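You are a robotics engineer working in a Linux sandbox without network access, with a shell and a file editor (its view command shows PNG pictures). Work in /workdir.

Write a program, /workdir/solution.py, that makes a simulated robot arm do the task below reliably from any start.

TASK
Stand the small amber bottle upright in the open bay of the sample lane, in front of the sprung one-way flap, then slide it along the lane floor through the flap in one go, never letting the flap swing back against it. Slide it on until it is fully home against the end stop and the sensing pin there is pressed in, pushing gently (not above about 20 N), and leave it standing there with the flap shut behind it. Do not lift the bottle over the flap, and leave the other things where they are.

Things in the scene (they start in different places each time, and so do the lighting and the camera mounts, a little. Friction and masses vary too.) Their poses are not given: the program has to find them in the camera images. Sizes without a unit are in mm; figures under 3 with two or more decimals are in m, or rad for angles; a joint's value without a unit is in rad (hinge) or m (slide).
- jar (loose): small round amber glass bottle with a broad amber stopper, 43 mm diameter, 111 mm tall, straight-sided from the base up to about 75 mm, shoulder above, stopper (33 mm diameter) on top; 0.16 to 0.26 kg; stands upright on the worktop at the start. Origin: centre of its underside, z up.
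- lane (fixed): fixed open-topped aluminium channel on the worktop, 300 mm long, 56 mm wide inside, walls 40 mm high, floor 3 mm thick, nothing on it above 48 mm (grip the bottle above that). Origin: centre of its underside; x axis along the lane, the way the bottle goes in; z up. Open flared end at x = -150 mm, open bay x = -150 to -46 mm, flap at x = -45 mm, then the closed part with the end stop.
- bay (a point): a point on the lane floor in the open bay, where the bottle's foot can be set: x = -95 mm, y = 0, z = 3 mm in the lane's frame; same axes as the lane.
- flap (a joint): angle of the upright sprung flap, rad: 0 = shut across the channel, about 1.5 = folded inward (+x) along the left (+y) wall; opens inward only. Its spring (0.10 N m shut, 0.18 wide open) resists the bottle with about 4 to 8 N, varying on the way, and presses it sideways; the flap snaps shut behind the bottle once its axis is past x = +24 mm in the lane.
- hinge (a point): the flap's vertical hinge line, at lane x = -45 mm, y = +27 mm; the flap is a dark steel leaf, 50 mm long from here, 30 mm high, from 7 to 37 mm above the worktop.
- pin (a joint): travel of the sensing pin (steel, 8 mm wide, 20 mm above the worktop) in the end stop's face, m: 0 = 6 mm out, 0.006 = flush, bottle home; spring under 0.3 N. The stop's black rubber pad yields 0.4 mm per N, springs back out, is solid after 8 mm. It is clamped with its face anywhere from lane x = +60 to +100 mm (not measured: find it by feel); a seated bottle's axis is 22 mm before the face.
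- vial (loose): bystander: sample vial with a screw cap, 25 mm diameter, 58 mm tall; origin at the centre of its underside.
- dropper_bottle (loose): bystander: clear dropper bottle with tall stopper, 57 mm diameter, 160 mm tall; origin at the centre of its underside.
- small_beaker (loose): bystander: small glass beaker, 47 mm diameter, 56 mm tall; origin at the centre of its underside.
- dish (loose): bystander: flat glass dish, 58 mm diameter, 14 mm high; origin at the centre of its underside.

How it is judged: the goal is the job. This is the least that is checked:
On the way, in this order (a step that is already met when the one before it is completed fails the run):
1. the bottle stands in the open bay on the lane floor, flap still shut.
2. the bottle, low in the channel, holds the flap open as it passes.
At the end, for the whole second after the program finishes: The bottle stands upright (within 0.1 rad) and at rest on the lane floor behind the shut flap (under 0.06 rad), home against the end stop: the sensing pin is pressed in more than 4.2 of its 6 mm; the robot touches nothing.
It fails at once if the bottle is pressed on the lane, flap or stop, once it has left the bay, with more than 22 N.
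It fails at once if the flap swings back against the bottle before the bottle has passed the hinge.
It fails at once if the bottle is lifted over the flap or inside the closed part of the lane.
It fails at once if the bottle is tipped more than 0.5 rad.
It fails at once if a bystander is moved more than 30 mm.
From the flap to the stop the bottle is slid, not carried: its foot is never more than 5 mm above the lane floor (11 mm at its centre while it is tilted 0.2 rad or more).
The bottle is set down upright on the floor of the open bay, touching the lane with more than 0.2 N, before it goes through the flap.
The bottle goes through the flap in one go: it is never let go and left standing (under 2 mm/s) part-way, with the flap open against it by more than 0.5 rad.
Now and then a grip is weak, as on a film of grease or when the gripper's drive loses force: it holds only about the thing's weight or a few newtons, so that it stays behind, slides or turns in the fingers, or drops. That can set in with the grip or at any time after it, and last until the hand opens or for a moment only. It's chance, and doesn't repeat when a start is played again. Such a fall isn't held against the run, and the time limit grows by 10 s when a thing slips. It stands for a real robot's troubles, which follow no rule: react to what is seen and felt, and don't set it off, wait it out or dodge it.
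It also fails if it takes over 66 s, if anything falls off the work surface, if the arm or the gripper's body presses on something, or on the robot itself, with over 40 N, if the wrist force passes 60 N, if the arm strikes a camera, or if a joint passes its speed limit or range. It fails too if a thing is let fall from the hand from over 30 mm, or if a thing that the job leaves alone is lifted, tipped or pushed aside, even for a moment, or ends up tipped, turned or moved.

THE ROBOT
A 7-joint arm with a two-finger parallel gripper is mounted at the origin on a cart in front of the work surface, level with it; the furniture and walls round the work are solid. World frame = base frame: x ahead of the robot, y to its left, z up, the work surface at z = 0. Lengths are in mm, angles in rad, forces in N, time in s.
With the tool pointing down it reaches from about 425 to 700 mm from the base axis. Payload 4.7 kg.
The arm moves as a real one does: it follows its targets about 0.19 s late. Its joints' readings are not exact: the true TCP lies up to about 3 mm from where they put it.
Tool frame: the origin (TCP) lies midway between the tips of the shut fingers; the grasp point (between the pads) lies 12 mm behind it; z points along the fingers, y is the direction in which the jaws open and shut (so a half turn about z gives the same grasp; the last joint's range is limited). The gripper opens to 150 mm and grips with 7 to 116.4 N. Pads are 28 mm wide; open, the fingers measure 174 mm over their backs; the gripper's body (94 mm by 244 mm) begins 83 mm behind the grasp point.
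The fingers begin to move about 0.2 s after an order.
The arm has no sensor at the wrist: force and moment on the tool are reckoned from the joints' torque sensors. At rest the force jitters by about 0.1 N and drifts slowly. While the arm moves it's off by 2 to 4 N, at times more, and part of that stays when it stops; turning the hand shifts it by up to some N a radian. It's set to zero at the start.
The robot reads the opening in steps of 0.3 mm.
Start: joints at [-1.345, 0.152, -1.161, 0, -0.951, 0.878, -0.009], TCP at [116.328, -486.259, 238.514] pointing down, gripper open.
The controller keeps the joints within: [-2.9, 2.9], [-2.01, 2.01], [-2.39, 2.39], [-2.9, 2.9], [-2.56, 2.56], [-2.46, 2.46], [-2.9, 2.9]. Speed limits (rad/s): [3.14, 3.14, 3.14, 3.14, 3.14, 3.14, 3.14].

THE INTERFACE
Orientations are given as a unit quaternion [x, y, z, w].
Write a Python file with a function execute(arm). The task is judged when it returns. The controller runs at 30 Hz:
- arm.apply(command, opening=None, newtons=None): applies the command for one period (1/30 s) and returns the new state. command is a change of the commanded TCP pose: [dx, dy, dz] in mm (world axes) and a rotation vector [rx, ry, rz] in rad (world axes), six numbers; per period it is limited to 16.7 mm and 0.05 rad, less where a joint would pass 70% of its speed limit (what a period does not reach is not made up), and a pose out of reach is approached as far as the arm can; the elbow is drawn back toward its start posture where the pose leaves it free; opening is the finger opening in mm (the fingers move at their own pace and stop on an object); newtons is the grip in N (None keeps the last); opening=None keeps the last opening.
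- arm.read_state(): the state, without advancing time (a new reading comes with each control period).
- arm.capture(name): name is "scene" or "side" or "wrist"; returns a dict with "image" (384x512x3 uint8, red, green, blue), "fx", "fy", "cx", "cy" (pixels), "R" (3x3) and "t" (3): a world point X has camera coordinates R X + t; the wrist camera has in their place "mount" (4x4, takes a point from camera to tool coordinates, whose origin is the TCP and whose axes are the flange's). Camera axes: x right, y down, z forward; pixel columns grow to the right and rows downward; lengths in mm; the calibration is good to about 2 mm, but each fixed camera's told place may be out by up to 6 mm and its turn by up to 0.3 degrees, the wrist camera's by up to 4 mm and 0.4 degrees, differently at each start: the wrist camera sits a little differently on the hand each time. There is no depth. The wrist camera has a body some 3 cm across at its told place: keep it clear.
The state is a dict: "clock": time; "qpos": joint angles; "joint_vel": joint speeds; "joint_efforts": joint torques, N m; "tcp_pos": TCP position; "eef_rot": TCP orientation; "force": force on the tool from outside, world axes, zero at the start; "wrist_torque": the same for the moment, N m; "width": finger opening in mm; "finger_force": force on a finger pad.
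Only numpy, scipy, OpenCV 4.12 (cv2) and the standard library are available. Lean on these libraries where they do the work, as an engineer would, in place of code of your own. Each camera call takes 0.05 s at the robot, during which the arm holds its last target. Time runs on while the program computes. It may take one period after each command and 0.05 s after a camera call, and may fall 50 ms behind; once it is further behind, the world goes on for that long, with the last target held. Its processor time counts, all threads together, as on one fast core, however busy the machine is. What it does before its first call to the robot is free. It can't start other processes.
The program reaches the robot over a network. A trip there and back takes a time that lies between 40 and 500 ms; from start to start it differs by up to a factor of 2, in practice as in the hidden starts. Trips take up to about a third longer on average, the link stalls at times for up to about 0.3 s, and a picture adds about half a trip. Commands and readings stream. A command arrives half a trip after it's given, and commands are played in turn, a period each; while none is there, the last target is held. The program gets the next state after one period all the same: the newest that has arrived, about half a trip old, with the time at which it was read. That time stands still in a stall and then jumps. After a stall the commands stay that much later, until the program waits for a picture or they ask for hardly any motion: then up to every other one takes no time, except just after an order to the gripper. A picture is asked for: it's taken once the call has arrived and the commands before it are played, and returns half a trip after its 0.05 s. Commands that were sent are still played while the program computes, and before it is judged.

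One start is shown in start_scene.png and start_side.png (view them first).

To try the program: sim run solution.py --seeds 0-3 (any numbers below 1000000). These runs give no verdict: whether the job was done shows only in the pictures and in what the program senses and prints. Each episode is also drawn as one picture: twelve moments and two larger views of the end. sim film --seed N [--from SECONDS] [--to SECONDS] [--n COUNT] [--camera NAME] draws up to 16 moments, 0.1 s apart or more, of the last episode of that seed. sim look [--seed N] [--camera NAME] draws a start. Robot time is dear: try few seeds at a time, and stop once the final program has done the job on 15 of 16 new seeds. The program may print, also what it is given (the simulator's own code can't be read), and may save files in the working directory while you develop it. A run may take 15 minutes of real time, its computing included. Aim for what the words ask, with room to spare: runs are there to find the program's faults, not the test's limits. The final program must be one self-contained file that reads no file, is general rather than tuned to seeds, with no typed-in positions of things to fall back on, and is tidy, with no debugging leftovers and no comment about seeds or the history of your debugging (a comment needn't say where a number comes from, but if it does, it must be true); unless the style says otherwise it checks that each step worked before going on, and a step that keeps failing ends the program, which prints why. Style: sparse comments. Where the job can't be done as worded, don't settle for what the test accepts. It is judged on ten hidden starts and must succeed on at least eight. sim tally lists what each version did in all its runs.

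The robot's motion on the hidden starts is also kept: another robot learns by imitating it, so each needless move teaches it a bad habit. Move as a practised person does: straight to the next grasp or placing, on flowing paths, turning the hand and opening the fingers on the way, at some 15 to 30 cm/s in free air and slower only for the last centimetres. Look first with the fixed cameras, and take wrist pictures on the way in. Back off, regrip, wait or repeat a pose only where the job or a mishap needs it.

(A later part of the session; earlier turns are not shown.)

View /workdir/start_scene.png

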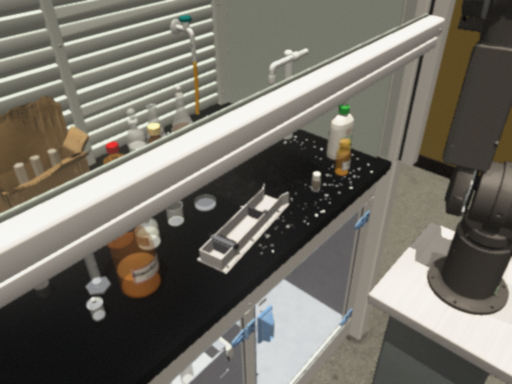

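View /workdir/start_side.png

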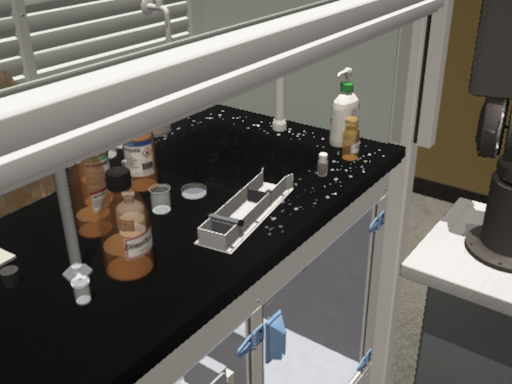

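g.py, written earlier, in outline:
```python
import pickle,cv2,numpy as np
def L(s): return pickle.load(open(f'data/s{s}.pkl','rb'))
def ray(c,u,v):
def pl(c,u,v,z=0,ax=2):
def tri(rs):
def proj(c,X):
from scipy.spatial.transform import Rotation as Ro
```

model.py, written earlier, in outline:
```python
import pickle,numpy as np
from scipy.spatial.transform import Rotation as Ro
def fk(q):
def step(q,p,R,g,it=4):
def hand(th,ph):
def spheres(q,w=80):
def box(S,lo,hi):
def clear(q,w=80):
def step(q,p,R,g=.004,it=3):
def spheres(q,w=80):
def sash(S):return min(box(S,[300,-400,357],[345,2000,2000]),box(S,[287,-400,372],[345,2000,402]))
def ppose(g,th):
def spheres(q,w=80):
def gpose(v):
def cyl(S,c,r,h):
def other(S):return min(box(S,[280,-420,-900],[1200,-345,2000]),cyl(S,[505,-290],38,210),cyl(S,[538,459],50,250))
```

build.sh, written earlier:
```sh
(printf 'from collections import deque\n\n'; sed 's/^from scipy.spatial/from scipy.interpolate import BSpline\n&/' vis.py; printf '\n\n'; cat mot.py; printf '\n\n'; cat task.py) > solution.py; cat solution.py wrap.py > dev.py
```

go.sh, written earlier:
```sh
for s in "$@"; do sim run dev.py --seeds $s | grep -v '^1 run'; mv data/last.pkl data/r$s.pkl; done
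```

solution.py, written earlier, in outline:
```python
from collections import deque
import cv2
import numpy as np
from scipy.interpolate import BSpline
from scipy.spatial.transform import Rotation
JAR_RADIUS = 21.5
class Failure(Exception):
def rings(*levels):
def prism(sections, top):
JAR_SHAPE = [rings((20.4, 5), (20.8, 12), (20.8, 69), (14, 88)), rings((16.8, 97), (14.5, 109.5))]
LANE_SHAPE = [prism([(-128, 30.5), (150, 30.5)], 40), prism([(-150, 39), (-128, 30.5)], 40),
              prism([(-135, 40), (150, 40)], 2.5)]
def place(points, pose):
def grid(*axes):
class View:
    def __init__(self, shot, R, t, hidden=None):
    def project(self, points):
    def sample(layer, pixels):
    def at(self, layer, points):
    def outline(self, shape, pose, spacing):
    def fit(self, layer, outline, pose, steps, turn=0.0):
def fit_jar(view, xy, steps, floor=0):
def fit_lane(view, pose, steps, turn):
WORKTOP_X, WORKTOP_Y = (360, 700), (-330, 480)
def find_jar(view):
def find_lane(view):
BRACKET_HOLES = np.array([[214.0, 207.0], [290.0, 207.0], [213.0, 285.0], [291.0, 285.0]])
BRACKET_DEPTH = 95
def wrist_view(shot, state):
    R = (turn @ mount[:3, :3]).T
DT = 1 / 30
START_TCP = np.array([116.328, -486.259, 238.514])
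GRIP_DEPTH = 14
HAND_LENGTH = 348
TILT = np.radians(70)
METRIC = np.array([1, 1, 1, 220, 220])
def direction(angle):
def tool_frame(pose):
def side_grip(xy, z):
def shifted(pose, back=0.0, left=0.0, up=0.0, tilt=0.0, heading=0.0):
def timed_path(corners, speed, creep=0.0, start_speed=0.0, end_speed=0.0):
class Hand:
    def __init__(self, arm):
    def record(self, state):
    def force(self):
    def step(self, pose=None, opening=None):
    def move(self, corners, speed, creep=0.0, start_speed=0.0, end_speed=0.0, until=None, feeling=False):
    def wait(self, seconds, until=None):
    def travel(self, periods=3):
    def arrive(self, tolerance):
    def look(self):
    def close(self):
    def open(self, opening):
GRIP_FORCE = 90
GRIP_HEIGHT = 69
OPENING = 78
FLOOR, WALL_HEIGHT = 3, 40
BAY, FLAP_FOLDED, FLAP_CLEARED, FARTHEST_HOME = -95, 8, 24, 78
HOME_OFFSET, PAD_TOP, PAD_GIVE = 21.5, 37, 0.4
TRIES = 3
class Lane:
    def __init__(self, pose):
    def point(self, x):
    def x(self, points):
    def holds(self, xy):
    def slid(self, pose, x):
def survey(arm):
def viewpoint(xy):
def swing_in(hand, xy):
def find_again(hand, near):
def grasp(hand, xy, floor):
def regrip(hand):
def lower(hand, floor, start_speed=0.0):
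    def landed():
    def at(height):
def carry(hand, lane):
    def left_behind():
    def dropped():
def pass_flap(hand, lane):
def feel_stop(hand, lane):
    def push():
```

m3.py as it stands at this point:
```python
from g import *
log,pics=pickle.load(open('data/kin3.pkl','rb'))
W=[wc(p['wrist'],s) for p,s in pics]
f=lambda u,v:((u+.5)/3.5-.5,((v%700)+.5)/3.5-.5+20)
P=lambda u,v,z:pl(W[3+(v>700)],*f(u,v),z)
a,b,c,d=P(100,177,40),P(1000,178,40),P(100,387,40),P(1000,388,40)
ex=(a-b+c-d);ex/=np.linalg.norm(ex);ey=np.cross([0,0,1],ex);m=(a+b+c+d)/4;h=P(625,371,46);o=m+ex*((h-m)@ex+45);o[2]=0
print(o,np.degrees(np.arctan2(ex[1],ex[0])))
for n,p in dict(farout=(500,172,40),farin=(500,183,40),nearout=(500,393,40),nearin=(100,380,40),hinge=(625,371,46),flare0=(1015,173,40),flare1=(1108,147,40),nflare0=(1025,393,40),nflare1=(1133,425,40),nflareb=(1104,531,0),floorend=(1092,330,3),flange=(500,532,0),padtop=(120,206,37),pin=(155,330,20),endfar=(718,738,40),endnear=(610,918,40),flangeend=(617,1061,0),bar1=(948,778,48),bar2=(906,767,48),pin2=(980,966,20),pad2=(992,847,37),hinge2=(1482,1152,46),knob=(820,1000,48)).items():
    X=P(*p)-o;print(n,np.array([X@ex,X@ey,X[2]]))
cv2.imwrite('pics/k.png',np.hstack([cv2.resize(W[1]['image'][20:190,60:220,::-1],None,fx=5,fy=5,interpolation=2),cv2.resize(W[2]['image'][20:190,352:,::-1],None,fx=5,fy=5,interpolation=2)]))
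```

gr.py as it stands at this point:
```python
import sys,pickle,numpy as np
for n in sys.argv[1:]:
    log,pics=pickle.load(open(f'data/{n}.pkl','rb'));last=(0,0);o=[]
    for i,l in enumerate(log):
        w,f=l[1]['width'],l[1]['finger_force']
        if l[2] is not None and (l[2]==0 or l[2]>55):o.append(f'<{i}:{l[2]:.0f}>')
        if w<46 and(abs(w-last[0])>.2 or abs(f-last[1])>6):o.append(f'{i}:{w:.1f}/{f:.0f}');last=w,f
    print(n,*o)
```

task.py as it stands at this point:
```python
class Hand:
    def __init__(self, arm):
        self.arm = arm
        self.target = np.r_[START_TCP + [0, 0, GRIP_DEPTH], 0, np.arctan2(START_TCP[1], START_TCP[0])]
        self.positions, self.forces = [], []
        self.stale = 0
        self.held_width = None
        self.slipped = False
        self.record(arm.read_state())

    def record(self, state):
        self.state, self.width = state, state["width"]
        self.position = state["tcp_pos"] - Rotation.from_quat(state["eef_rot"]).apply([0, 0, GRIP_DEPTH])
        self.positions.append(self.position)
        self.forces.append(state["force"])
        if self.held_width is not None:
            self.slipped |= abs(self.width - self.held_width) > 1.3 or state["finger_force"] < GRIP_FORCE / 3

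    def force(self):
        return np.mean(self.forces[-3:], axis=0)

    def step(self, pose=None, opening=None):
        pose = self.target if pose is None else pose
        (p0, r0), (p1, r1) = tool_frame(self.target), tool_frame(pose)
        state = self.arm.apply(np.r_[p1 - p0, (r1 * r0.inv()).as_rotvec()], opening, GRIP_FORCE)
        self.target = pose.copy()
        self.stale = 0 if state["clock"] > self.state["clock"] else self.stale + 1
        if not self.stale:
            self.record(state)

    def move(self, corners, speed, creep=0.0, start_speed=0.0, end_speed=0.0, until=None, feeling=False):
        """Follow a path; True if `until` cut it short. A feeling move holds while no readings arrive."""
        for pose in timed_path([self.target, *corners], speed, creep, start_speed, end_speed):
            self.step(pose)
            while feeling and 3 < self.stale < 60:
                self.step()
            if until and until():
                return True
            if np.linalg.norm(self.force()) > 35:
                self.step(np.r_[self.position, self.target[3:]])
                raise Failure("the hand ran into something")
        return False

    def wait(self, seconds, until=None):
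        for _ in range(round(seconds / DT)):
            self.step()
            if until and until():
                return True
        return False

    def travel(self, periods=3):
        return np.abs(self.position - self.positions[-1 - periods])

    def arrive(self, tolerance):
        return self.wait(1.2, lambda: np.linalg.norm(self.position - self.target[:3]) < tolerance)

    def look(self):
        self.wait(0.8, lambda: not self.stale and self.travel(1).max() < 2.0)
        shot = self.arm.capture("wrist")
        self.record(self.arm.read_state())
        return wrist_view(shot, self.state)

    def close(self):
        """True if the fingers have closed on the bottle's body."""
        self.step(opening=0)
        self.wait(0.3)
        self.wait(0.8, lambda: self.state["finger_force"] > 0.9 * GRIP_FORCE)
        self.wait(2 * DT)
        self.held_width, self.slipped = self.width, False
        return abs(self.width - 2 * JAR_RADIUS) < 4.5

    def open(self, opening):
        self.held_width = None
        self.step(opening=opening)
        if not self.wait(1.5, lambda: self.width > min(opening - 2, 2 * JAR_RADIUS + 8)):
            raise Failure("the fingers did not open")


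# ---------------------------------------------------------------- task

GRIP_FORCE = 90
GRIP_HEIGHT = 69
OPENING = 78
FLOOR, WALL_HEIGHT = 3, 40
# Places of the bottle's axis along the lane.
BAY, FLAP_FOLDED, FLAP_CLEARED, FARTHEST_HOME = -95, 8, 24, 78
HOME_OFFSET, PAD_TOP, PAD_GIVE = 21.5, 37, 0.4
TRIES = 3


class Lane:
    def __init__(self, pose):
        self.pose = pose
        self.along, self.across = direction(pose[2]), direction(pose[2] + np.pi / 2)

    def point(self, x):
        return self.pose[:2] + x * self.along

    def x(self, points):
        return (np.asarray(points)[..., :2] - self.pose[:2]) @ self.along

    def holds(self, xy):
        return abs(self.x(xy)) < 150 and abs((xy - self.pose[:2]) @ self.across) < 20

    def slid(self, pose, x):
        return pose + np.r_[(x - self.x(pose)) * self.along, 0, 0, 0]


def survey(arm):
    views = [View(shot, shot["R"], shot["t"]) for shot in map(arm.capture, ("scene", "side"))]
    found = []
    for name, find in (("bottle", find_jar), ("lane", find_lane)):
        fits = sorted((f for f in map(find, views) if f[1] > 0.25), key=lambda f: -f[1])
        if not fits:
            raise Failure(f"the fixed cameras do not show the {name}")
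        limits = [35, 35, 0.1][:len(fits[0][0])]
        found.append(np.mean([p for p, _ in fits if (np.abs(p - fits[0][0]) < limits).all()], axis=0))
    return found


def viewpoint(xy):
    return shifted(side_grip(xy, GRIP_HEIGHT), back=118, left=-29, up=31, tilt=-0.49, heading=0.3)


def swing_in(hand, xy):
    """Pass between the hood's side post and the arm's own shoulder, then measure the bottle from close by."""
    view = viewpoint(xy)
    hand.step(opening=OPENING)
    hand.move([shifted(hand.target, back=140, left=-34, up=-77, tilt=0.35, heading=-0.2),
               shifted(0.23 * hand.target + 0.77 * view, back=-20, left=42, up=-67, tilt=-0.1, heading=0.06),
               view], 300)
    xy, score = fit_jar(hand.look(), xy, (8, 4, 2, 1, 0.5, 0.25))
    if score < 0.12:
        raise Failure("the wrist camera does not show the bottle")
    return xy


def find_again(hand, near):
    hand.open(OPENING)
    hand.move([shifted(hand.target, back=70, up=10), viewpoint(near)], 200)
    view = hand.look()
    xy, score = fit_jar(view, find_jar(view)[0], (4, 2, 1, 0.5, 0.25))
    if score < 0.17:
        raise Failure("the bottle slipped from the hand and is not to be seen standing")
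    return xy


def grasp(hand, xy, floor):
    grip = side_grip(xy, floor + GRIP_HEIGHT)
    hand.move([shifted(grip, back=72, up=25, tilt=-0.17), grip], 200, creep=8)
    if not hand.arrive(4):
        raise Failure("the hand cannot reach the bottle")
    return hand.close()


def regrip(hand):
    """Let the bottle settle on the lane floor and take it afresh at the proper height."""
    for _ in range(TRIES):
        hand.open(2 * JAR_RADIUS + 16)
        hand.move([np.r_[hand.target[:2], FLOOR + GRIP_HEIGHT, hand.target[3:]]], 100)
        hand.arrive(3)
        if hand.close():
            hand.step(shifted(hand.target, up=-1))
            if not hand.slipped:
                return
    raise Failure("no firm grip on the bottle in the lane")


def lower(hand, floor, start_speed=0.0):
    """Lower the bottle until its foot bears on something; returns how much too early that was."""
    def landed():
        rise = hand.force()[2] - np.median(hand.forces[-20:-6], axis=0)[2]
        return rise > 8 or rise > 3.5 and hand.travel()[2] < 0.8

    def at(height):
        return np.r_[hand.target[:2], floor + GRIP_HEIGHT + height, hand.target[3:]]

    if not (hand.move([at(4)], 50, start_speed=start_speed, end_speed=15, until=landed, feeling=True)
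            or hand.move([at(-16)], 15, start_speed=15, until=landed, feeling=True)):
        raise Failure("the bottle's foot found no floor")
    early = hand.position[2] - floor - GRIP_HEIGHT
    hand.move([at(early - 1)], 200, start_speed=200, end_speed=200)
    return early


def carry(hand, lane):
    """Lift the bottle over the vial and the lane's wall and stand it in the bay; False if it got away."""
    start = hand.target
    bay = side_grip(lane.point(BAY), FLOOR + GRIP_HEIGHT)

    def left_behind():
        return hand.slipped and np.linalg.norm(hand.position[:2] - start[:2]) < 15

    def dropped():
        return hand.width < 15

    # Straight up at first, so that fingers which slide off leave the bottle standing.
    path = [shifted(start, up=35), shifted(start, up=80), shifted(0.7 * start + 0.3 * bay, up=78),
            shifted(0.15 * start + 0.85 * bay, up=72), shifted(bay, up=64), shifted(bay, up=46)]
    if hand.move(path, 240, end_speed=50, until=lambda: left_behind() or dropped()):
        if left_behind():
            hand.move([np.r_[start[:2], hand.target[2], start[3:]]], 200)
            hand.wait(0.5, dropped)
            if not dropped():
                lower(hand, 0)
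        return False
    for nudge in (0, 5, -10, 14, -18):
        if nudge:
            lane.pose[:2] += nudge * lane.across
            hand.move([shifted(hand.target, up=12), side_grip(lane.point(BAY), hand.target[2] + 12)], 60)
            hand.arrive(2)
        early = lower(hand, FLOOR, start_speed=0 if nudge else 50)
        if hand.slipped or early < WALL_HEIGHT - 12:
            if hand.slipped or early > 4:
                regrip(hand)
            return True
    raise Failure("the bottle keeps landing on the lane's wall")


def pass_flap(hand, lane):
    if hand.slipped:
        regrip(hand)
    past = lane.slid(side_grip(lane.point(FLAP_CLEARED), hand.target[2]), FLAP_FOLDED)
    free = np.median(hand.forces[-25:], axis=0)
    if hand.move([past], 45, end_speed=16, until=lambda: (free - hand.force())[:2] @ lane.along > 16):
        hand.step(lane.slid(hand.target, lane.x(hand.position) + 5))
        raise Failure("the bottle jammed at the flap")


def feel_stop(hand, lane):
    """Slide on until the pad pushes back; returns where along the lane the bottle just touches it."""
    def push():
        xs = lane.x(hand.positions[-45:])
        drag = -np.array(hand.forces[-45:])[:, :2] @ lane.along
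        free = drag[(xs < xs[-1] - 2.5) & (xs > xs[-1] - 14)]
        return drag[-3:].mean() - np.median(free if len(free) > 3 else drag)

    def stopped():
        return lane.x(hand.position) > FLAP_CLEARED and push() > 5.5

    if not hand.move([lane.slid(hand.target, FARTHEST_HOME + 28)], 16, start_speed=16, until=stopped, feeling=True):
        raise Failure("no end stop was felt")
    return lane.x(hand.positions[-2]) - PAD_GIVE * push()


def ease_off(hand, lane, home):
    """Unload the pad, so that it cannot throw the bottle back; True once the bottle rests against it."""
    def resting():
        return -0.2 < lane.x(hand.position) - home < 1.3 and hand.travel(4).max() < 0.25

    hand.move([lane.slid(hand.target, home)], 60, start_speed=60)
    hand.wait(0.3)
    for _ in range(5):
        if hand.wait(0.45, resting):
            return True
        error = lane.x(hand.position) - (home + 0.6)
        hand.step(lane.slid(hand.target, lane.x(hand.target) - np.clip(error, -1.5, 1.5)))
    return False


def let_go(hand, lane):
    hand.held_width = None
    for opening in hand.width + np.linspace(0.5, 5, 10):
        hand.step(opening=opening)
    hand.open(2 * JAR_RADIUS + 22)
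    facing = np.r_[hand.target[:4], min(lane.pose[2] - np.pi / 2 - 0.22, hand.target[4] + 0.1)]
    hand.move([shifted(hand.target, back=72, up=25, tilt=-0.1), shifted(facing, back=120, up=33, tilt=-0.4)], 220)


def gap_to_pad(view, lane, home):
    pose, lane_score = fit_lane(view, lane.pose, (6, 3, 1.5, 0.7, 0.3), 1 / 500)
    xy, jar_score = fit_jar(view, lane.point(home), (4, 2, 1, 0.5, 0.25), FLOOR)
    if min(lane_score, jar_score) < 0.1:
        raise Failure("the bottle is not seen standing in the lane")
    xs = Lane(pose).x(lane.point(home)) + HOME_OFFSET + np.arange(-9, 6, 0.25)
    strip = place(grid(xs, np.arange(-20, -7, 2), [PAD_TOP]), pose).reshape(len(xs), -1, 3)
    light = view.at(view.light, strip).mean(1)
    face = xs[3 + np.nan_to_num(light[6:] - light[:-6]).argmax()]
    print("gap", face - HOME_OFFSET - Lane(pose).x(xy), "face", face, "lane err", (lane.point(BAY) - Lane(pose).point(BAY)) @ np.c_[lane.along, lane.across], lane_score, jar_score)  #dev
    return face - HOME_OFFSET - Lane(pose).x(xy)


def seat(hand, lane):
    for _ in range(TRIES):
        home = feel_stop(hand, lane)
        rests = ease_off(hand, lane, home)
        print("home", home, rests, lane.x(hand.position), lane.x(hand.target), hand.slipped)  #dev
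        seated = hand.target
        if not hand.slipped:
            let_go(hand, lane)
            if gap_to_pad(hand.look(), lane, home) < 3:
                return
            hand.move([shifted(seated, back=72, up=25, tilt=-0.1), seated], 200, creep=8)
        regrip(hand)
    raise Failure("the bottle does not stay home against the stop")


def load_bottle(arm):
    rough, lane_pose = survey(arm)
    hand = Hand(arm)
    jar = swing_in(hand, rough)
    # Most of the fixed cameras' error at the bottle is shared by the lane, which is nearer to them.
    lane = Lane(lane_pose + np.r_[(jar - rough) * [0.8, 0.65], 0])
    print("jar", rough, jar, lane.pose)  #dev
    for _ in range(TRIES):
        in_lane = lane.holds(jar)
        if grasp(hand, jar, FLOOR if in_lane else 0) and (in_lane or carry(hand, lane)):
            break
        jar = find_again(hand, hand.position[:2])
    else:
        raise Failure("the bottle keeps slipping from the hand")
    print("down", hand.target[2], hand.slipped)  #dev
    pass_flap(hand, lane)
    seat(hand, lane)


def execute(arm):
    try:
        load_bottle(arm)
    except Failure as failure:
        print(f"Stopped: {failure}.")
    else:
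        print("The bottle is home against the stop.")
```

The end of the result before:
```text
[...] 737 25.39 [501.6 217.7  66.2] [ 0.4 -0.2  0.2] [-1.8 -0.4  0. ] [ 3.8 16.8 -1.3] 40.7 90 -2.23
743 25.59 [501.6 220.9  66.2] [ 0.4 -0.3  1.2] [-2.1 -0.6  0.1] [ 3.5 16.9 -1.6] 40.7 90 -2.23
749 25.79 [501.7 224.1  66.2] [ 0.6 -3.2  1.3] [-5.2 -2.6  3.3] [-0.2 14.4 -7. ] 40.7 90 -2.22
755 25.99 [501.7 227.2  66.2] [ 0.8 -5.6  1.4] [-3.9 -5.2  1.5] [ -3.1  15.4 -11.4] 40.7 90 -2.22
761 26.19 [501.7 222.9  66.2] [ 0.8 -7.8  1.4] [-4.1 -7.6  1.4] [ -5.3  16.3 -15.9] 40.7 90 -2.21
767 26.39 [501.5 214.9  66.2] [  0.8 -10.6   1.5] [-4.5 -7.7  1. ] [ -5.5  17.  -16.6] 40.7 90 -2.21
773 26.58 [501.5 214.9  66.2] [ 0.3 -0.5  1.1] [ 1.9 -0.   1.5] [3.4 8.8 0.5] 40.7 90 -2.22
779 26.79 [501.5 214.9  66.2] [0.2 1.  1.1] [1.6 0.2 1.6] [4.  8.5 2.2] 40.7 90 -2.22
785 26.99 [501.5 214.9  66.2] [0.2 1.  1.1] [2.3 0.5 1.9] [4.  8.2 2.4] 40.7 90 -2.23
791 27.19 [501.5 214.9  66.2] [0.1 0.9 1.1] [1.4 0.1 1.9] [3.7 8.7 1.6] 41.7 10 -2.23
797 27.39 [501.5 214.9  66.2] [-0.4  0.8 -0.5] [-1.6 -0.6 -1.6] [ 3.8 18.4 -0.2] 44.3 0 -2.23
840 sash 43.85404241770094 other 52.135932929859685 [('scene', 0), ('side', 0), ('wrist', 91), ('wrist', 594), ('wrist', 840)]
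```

```bash
cd /workdir; cat > pad.py <<'E'
import sys
from g import *
import solution as S
_,pk=pickle.load(open('data/kin3.pkl','rb'))
V=[(S.wrist_view(pk[i][0]['wrist'],pk[i][1]),np.array([501,192,1.738]),75) for i in(3,4)]
for n,f in(('old2',64),('old3',68),('old4',70)):
    pics=pickle.load(open(f'data/{n}.pkl','rb'))[1];c=pics[0][1];V.append((S.wrist_view(*pics[-1][1:3]),S.find_lane(S.View(c,c['R'],c['t']))[0],f))
o=[]
for v,l,f in V:
    l=S.fit_lane(v,l,(8,4,2,1,.5,.25),1/500)[0];La=S.Lane(l);j=S.fit_jar(v,La.point(f-22),(4,2,1,.5,.25),3)[0];jx,jy=La.x(j),(j-l[:2])@La.across;col=[]
    print(jx,jy,'eye',La.x(v.eye))
    for z in(37,48):
        xs=np.arange(f-12,f+35,.125);ys=np.arange(-42,25,.125);t=v.at(v.light,S.place(S.grid(xs,ys,[z]),l).reshape(len(xs),-1,3)).T
        im=cv2.cvtColor(np.clip((np.nan_to_num(t)-3.9)*150,0,255).astype('u1'),8)
        for x in range((f-10)//5*5,f+35,5):u=int((x-f+12)*8);cv2.line(im,(u,0),(u,14),(0,255,0));cv2.putText(im,str(x),(u-10,28),0,.42,(0,255,0));cv2.line(im,(u,200),(u,206),(0,255,0))
        cv2.circle(im,(int((jx-f+12)*8),int((jy+42)*8)),int(20.9*8),(0,0,255));col.append(im)
    o.append(np.vstack(col))
cv2.imwrite('pics/k.png',np.hstack(o))
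E
python3 pad.py
```

View /workdir/pics/k.png

```text
55.09748537385472 -11.038593891726673 eye -99.47230767950167
53.074046008388315 -12.454698598867907 eye 13.515605609174308
42.24915763189454 -4.520831834349583 eye 97.8085275899923
46.05452563864902 -3.249542576229751 eye 87.45775430678526
49.30787625547771 -4.276617787499565 eye 118.8543165771333
```

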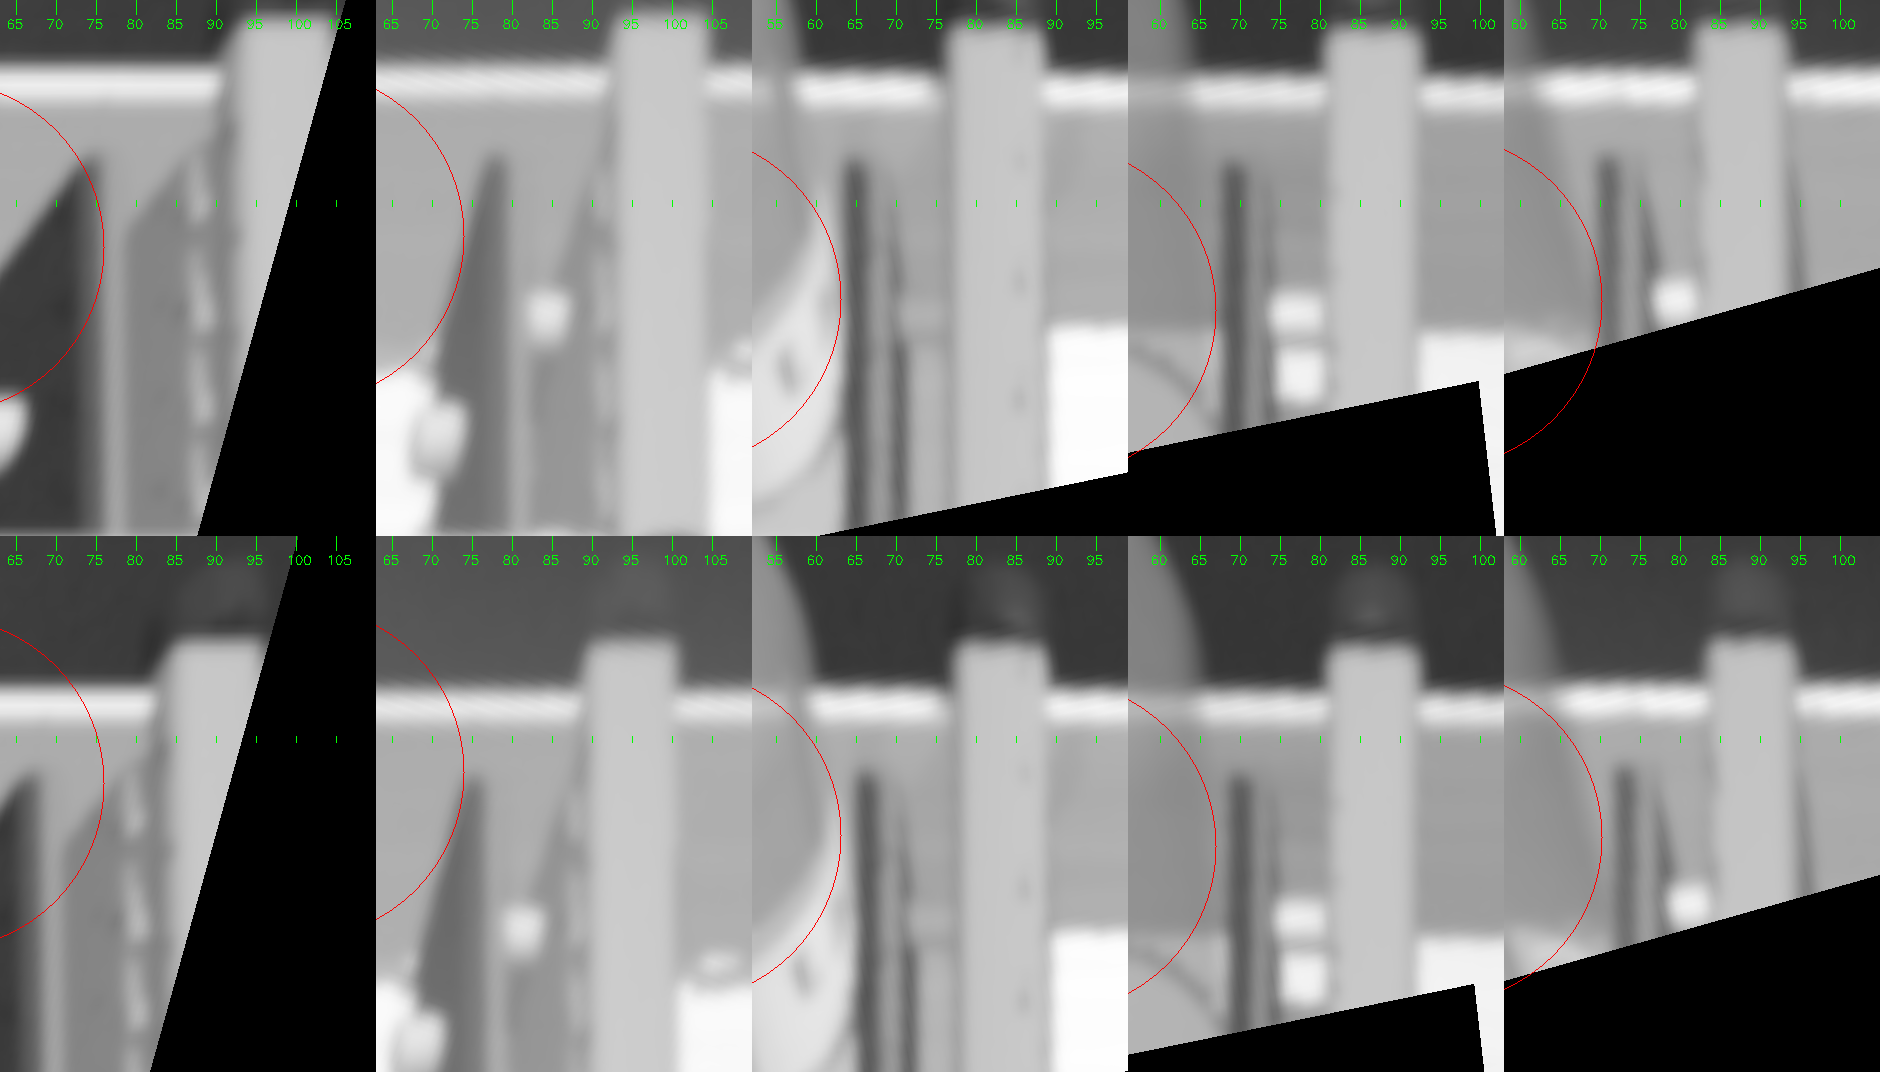

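```bash
cd /workdir; python3 - <<'E'
s=open('task.py').read()
a=s.index("def pass_flap");b=s.index("def load_bottle")
s=s[:a]+'''def slide(hand, lane):
    """Slide in one go through the flap until the pad pushes back; returns where the bottle met the pad."""
    def excess(force, allowed):
        return force - np.clip(force, -allowed, allowed)

    start = hand.target
    headings = [start[4], side_grip(lane.point(FLAP_CLEARED), 0)[4]]
    x, line = lane.x(start), lane.y(start)
    speed = trim = lift = 0.0
    places, drags = [], []
    for _ in range(round(20 / DT)):
        here = lane.x(hand.position)
        load = hand.force() - hand.free_force
        if not hand.stale:
            places.append(here)
            drags.append(-load[:2] @ lane.along)
        recent = [drag for at, drag in zip(places, drags) if 2.5 < here - at < 14]
        push = drags[-1] - np.median(recent or drags[:12])
        if here > FLAP_CLEARED and push > 5:
            return here - PAD_GIVE * push
        if drags[-1] > 17 or here > FARTHEST_HOME + 20:
            hand.move([lane.slid(hand.target, here + 8)], 100, start_speed=100)
            raise Failure("the bottle jammed in the lane" if drags[-1] > 17 else "no end stop was felt")
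        if hand.stale <= 3:
            # Give way to the walls and the floor, and make up for the arm's sideways flex.
            rub = excess(load[:2] @ lane.across, 3)
            line += 0.6 * rub * DT
            trim += (line - lane.y(hand.position)) * DT * (rub == 0)
            lift = np.clip(lift + 0.4 * excess(load[2] - 2.5, 2) * DT, -0.5, 1.5)
            wanted = np.interp(here, [-15, 5], [36, 14]) * np.interp(abs(rub), [2, 8], [1, 0.3])
            speed += np.clip(wanted - speed, -4, 4)
            x += speed * DT
        heading = np.interp(x, [BAY, FLAP_CLEARED - 10], headings)
        hand.step(np.r_[lane.point(x, line + trim), start[2] + lift, TILT, heading])
    raise Failure("the bottle makes no headway in the lane")


def let_go(hand, lane, home):
    """Unload the pad and open slowly, so that it cannot throw the bottle back, then draw the hand out."""
    hand.move([lane.slid(hand.target, max(lane.x(hand.target) - 9, home + 1))], 28, start_speed=28, end_speed=14)
    hand.move([lane.slid(hand.target, home - 1)], 14, start_speed=14,
              until=lambda: lane.x(hand.position) < home + 2.2, feeling=True)
    hand.held_width = None
    for x, opening in np.linspace([lane.x(hand.target), hand.width + 0.5], [home, hand.width + 6], 11):
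        hand.step(lane.slid(hand.target, x), opening)
    hand.open(2 * JAR_RADIUS + 22)
    facing = np.r_[hand.target[:4], min(lane.pose[2] - np.pi / 2 - 0.22, hand.target[4] + 0.1)]
    hand.move([shifted(hand.target, back=72, up=25, tilt=-0.1), shifted(facing, back=125, up=33, tilt=-0.4)], 220)


def inspect(view, lane, home):
    """Where the bottle stands, and the gap between it and the pad."""
    pose, lane_score = fit_lane(view, lane.pose, (6, 3, 1.5, 0.7, 0.3), 1 / 500)
    xy, jar_score = fit_jar(view, lane.point(home), (4, 2, 1, 0.5, 0.25), FLOOR)
    if min(lane_score, jar_score) < 0.12:
        raise Failure("the bottle is not seen standing in the lane")
    seen = Lane(pose)
    # The rubber's back edge is measured, since the bottle can hide its face.
    xs = seen.x(lane.point(home)) + JAR_RADIUS + PAD_THICKNESS + np.arange(-6, 8, 0.25)
    strip = place(grid(xs, np.arange(-20, -11, 2), [PAD_TOP]), pose).reshape(len(xs), -1, 3)
    light = view.at(view.light, strip).mean(1)
    face = xs[3 + np.nan_to_num(light[6:] - light[:-6]).argmax()] - PAD_THICKNESS
    print("gap %.2f face %.1f felt-seen %.1f jar y %.1f" % (face - JAR_RADIUS - seen.x(xy), face, seen.x(lane.point(home)) + 21.5 - face, seen.y(xy)), "lane err", (lane.point(BAY) - seen.point(BAY)) @ np.c_[lane.along, lane.across], "%.2f %.2f %.2f" % (lane_score, jar_score, np.nanmax(light[6:] - light[:-6])))  #dev
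    return xy, face - JAR_RADIUS - seen.x(xy)


def seat(hand, lane):
    for _ in range(TRIES):
        home = slide(hand, lane)
        height = hand.target[2]
        let_go(hand, lane, home)
        print("home %.1f" % home, hand.slipped)  #dev
        xy, gap = inspect(hand.look(), lane, home)
        if gap < 1.1:
            return
        if not grasp(hand, xy, height - GRIP_HEIGHT):
            regrip(hand)
    raise Failure("the bottle does not stay home against the stop")


'''+s[b:]
s=s.replace("    pass_flap(hand, lane)\n","")
s=s.replace("HOME_OFFSET, PAD_TOP, PAD_GIVE = 21.5, 37, 0.4","PAD_THICKNESS, PAD_TOP, PAD_GIVE = 3, 38, 0.4")
s=s.replace("BAY, FLAP_FOLDED, FLAP_CLEARED, FARTHEST_HOME = -95, 8, 24, 78","BAY, FLAP_CLEARED, FARTHEST_HOME = -95, 24, 78")
s=s.replace('''    def point(self, x):
        return self.pose[:2] + x * self.along
''','''    def point(self, x, y=-1.0):
        """By default on the bottle's track, a little to the side away from the hinge."""
        return self.pose[:2] + x * self.along + y * self.across
''')
s=s.replace('''    def x(self, points):
        return (np.asarray(points)[..., :2] - self.pose[:2]) @ self.along
''','''    def x(self, point):
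        return (point[:2] - self.pose[:2]) @ self.along

    def y(self, point):
        return (point[:2] - self.pose[:2]) @ self.across
''').replace("abs((xy - self.pose[:2]) @ self.across) < 20","abs(self.y(xy)) < 20")
s=s.replace("        self.wait(0.8, lambda: not self.stale and self.travel(1).max() < 2.0)\n","        self.wait(0.27)\n        self.wait(1.0, lambda: np.abs(self.state[\"joint_vel\"]).max() < 0.25)\n")
s=s.replace('''        self.held_width = None
        self.slipped = False
        self.record(arm.read_state())
''','''        self.held_width = None
        self.weak_readings = 0
        self.record(arm.read_state())
        self.free_force = self.force()
''')
s=s.replace('''            self.slipped |= abs(self.width - self.held_width) > 1.3 or state["finger_force"] < GRIP_FORCE / 3
''','''            self.weak_readings += abs(self.width - self.held_width) > 1.5 or state["finger_force"] < GRIP_FORCE / 3

    @property
    def slipped(self):
        return self.weak_readings > 1
''').replace("self.held_width, self.slipped = self.width, False","self.held_width, self.weak_readings = self.width, 0")
s=s.replace("        self.wait(0.3)\n        self.wait(0.8,","        self.wait(0.3)\n        self.free_force = self.force()\n        self.wait(0.8,")
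s=s.replace('''        rise = hand.force()[2] - np.median(hand.forces[-20:-6], axis=0)[2]
        return rise > 8 or rise > 3.5 and hand.travel()[2] < 0.8
''','''        hand.free_force = np.median(hand.forces[-28:-8], axis=0)
        rise = hand.force()[2] - hand.free_force[2]
        return rise > 8 or rise > 3.5 and hand.positions[-4][2] - hand.position[2] < 0.6
''').replace('''    def travel(self, periods=3):
        return np.abs(self.position - self.positions[-1 - periods])

''','')
s=s.replace("[at(4)], 50, start_speed=start_speed, end_speed=15","[at(2)], 50, start_speed=start_speed, end_speed=8").replace("[at(-16)], 15, start_speed=15","[at(-12)], 8, start_speed=8")
s=s.replace("hand.move([at(early - 1)], 200, start_speed=200, end_speed=200)","hand.move([at(early - 0.3)], 200, start_speed=200, end_speed=200)")
s=s.replace('''        if hand.close():
            hand.step(shifted(hand.target, up=-1))
            if not hand.slipped:
                return
''','''        if hand.close():
            return
''').replace('"""True if the fingers have closed on the bottle\'s body."""','"""True if the fingers have closed firmly on the bottle\'s body."""').replace("2 * JAR_RADIUS) < 4.5\n","2 * JAR_RADIUS) < 4.5 and self.state[\"finger_force\"] > GRIP_FORCE / 3\n")
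open('task.py','w').write(s)
E
cat > st.py <<'E'
import sys,pickle
from model import *
np.set_printoptions(precision=1)
for n in sys.argv[1:]:
    log,pics=pickle.load(open(f'data/r{n}.pkl','rb'));P=np.array([l[1]['tcp_pos'] for l in log]);F=np.array([l[1]['force'] for l in log]);W=np.array([l[1]['width'] for l in log])
    S=[spheres(l[1]['qpos'],l[1]['width']) for l in log[::2]];o=[n,'clear',np.array([min(map(f,S)) for f in(sash,other,selfc)])]
    k=np.where((W<46)&(P[:,1]>40)&(P[:,2]<70))[0]
    if len(k):
        f0=np.median(F[k[0]-15:k[0]],0);D=F-f0;m=k[P[k,1]>P[k[0],1]+20]
        o+=['land %.1f'%D[k[:45],2].max()]
        if len(m):o+=['slide max %.1f'%np.linalg.norm(D[m],axis=1).max(),D[m].min(0),D[m].max(0),'Fz med %.1f'%np.median(D[m,2]),'z',np.array([P[m,2].min(),P[m,2].max()])-P[k[:45],2].min()]
    print(*o)
E
sh build.sh; sh go.sh 2 7 5 11; python3 st.py 2 7 5 11; python3 gr.py r2 r7 r5 r11
```

```text
seed 2: ran (19.32 s, 0.09 s of it while the program computed)
  peaks (forces smoothed over 0.04 s; joint_speed as a share of its limit): {'wrist_N': 10.78, 'joint_speed': 0.51}
  printed:
    jar [428.  -34.5] [428.   -53.75] [463.025 210.161   1.408]
    down 71.4868335389011 False
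    home 40.6 False
    gap -0.69 face 63.6 felt-seen 2.2 jar y -2.4 lane err [ 3.729 -1.909] 0.42 0.40 0.25
    The bottle is home against the stop.
seed 2 drawn, picture: /workdir/pics/film_26_2.png
seed 7: ran (22.36 s, 0.12 s of it while the program computed)
  peaks (forces smoothed over 0.04 s; joint_speed as a share of its limit): {'wrist_N': 14.99, 'joint_speed': 0.47}
  printed:
    jar [ 443. -185.] [ 439.75 -192.5 ] [466.298 190.015   1.321]
    down 71.54365750260155 False
    home 70.0 False
    gap -0.56 face 93.9 felt-seen 0.5 jar y -0.9 lane err [2.818 1.982] 0.45 0.34 0.26
    The bottle is home against the stop.
seed 7 drawn, picture: /workdir/pics/film_27_7.png
seed 5: ran (19.73 s, 0.07 s of it while the program computed)
  peaks (forces smoothed over 0.04 s; joint_speed as a share of its limit): {'wrist_N': 12.49, 'joint_speed': 0.5}
  printed:
    jar [435.  -39.5] [426.5  -41.75] [471.677 172.92    1.519]
    down 71.21036737945748 False
    home 39.7 False
    gap -0.42 face 63.4 felt-seen 2.0 jar y -1.1 lane err [ 4.181 -0.908] 0.46 0.35 0.26
    The bottle is home against the stop.
seed 5 drawn, picture: /workdir/pics/film_28_5.png
seed 11: ran (19.35 s, 0.07 s of it while the program computed)
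  peaks (forces smoothed over 0.04 s; joint_speed as a share of its limit): {'wrist_N': 13.24, 'joint_speed': 0.46}
  printed:
    jar [ 456.5 -184. ] [ 447.25 -183.5 ] [458.093 181.626   1.353]
    down 71.33327640383403 False
    home 41.1 False
    gap -1.00 face 67.2 felt-seen 2.0 jar y -2.9 lane err [ 6.628 -0.978] 0.37 0.43 0.27
    The bottle is home against the stop.
seed 11 drawn, picture: /workdir/pics/film_29_11.png
2 clear [46.4 52.1 51.5] land 9.2 slide max 11.4 [ -6.1 -11.   -2.1] [4.8 2.2 4.6] Fz med 0.7 z [-1.1  0.7]
7 clear [38.  47.2 59.1] land 7.8 slide max 16.0 [-10.9 -12.   -2.2] [4.7 1.6 6. ] Fz med 3.3 z [-1.4  2. ]
5 clear [45.4 52.1 58. ] land 11.2 slide max 15.3 [ -6.1 -13.9  -4.1] [ 4.8 -2.4  5.9] Fz med 3.1 z [-1.8  1.9]
11 clear [34.5 46.5 61.3] land 6.9 slide max 13.9 [ -8.2 -11.3  -2.7] [4.5 0.9 7.1] Fz med 2.2 z [-1.7  2. ]
r2 <0:78> <147:0> 160:41.7/35 161:40.9/90 464:41.2/32 465:42.0/11 466:42.2/2 <467:65> 467:42.7/0 468:43.3/0 469:43.8/0 470:44.3/0 471:44.8/0 472:45.6/0
r7 <0:78> <138:0> 152:42.0/71 153:41.4/90 <541:65> 545:42.2/17 546:42.7/1 547:43.3/2 548:43.8/2 549:44.3/1 550:44.8/1 551:45.6/1
r5 <0:78> <147:0> 161:42.0/58 162:41.2/90 <468:65> 469:41.7/23 470:42.2/9 471:42.7/1 472:43.3/1 473:43.8/1 474:44.3/1 475:44.8/1 476:45.3/1 477:45.8/0
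r11 <0:78> <138:0> 151:41.7/30 152:40.9/90 465:41.2/33 466:42.0/10 467:42.2/2 <468:65> 468:42.7/2 469:43.3/2 470:43.8/2 471:44.3/2 472:45.1/1 473:45.6/1
```

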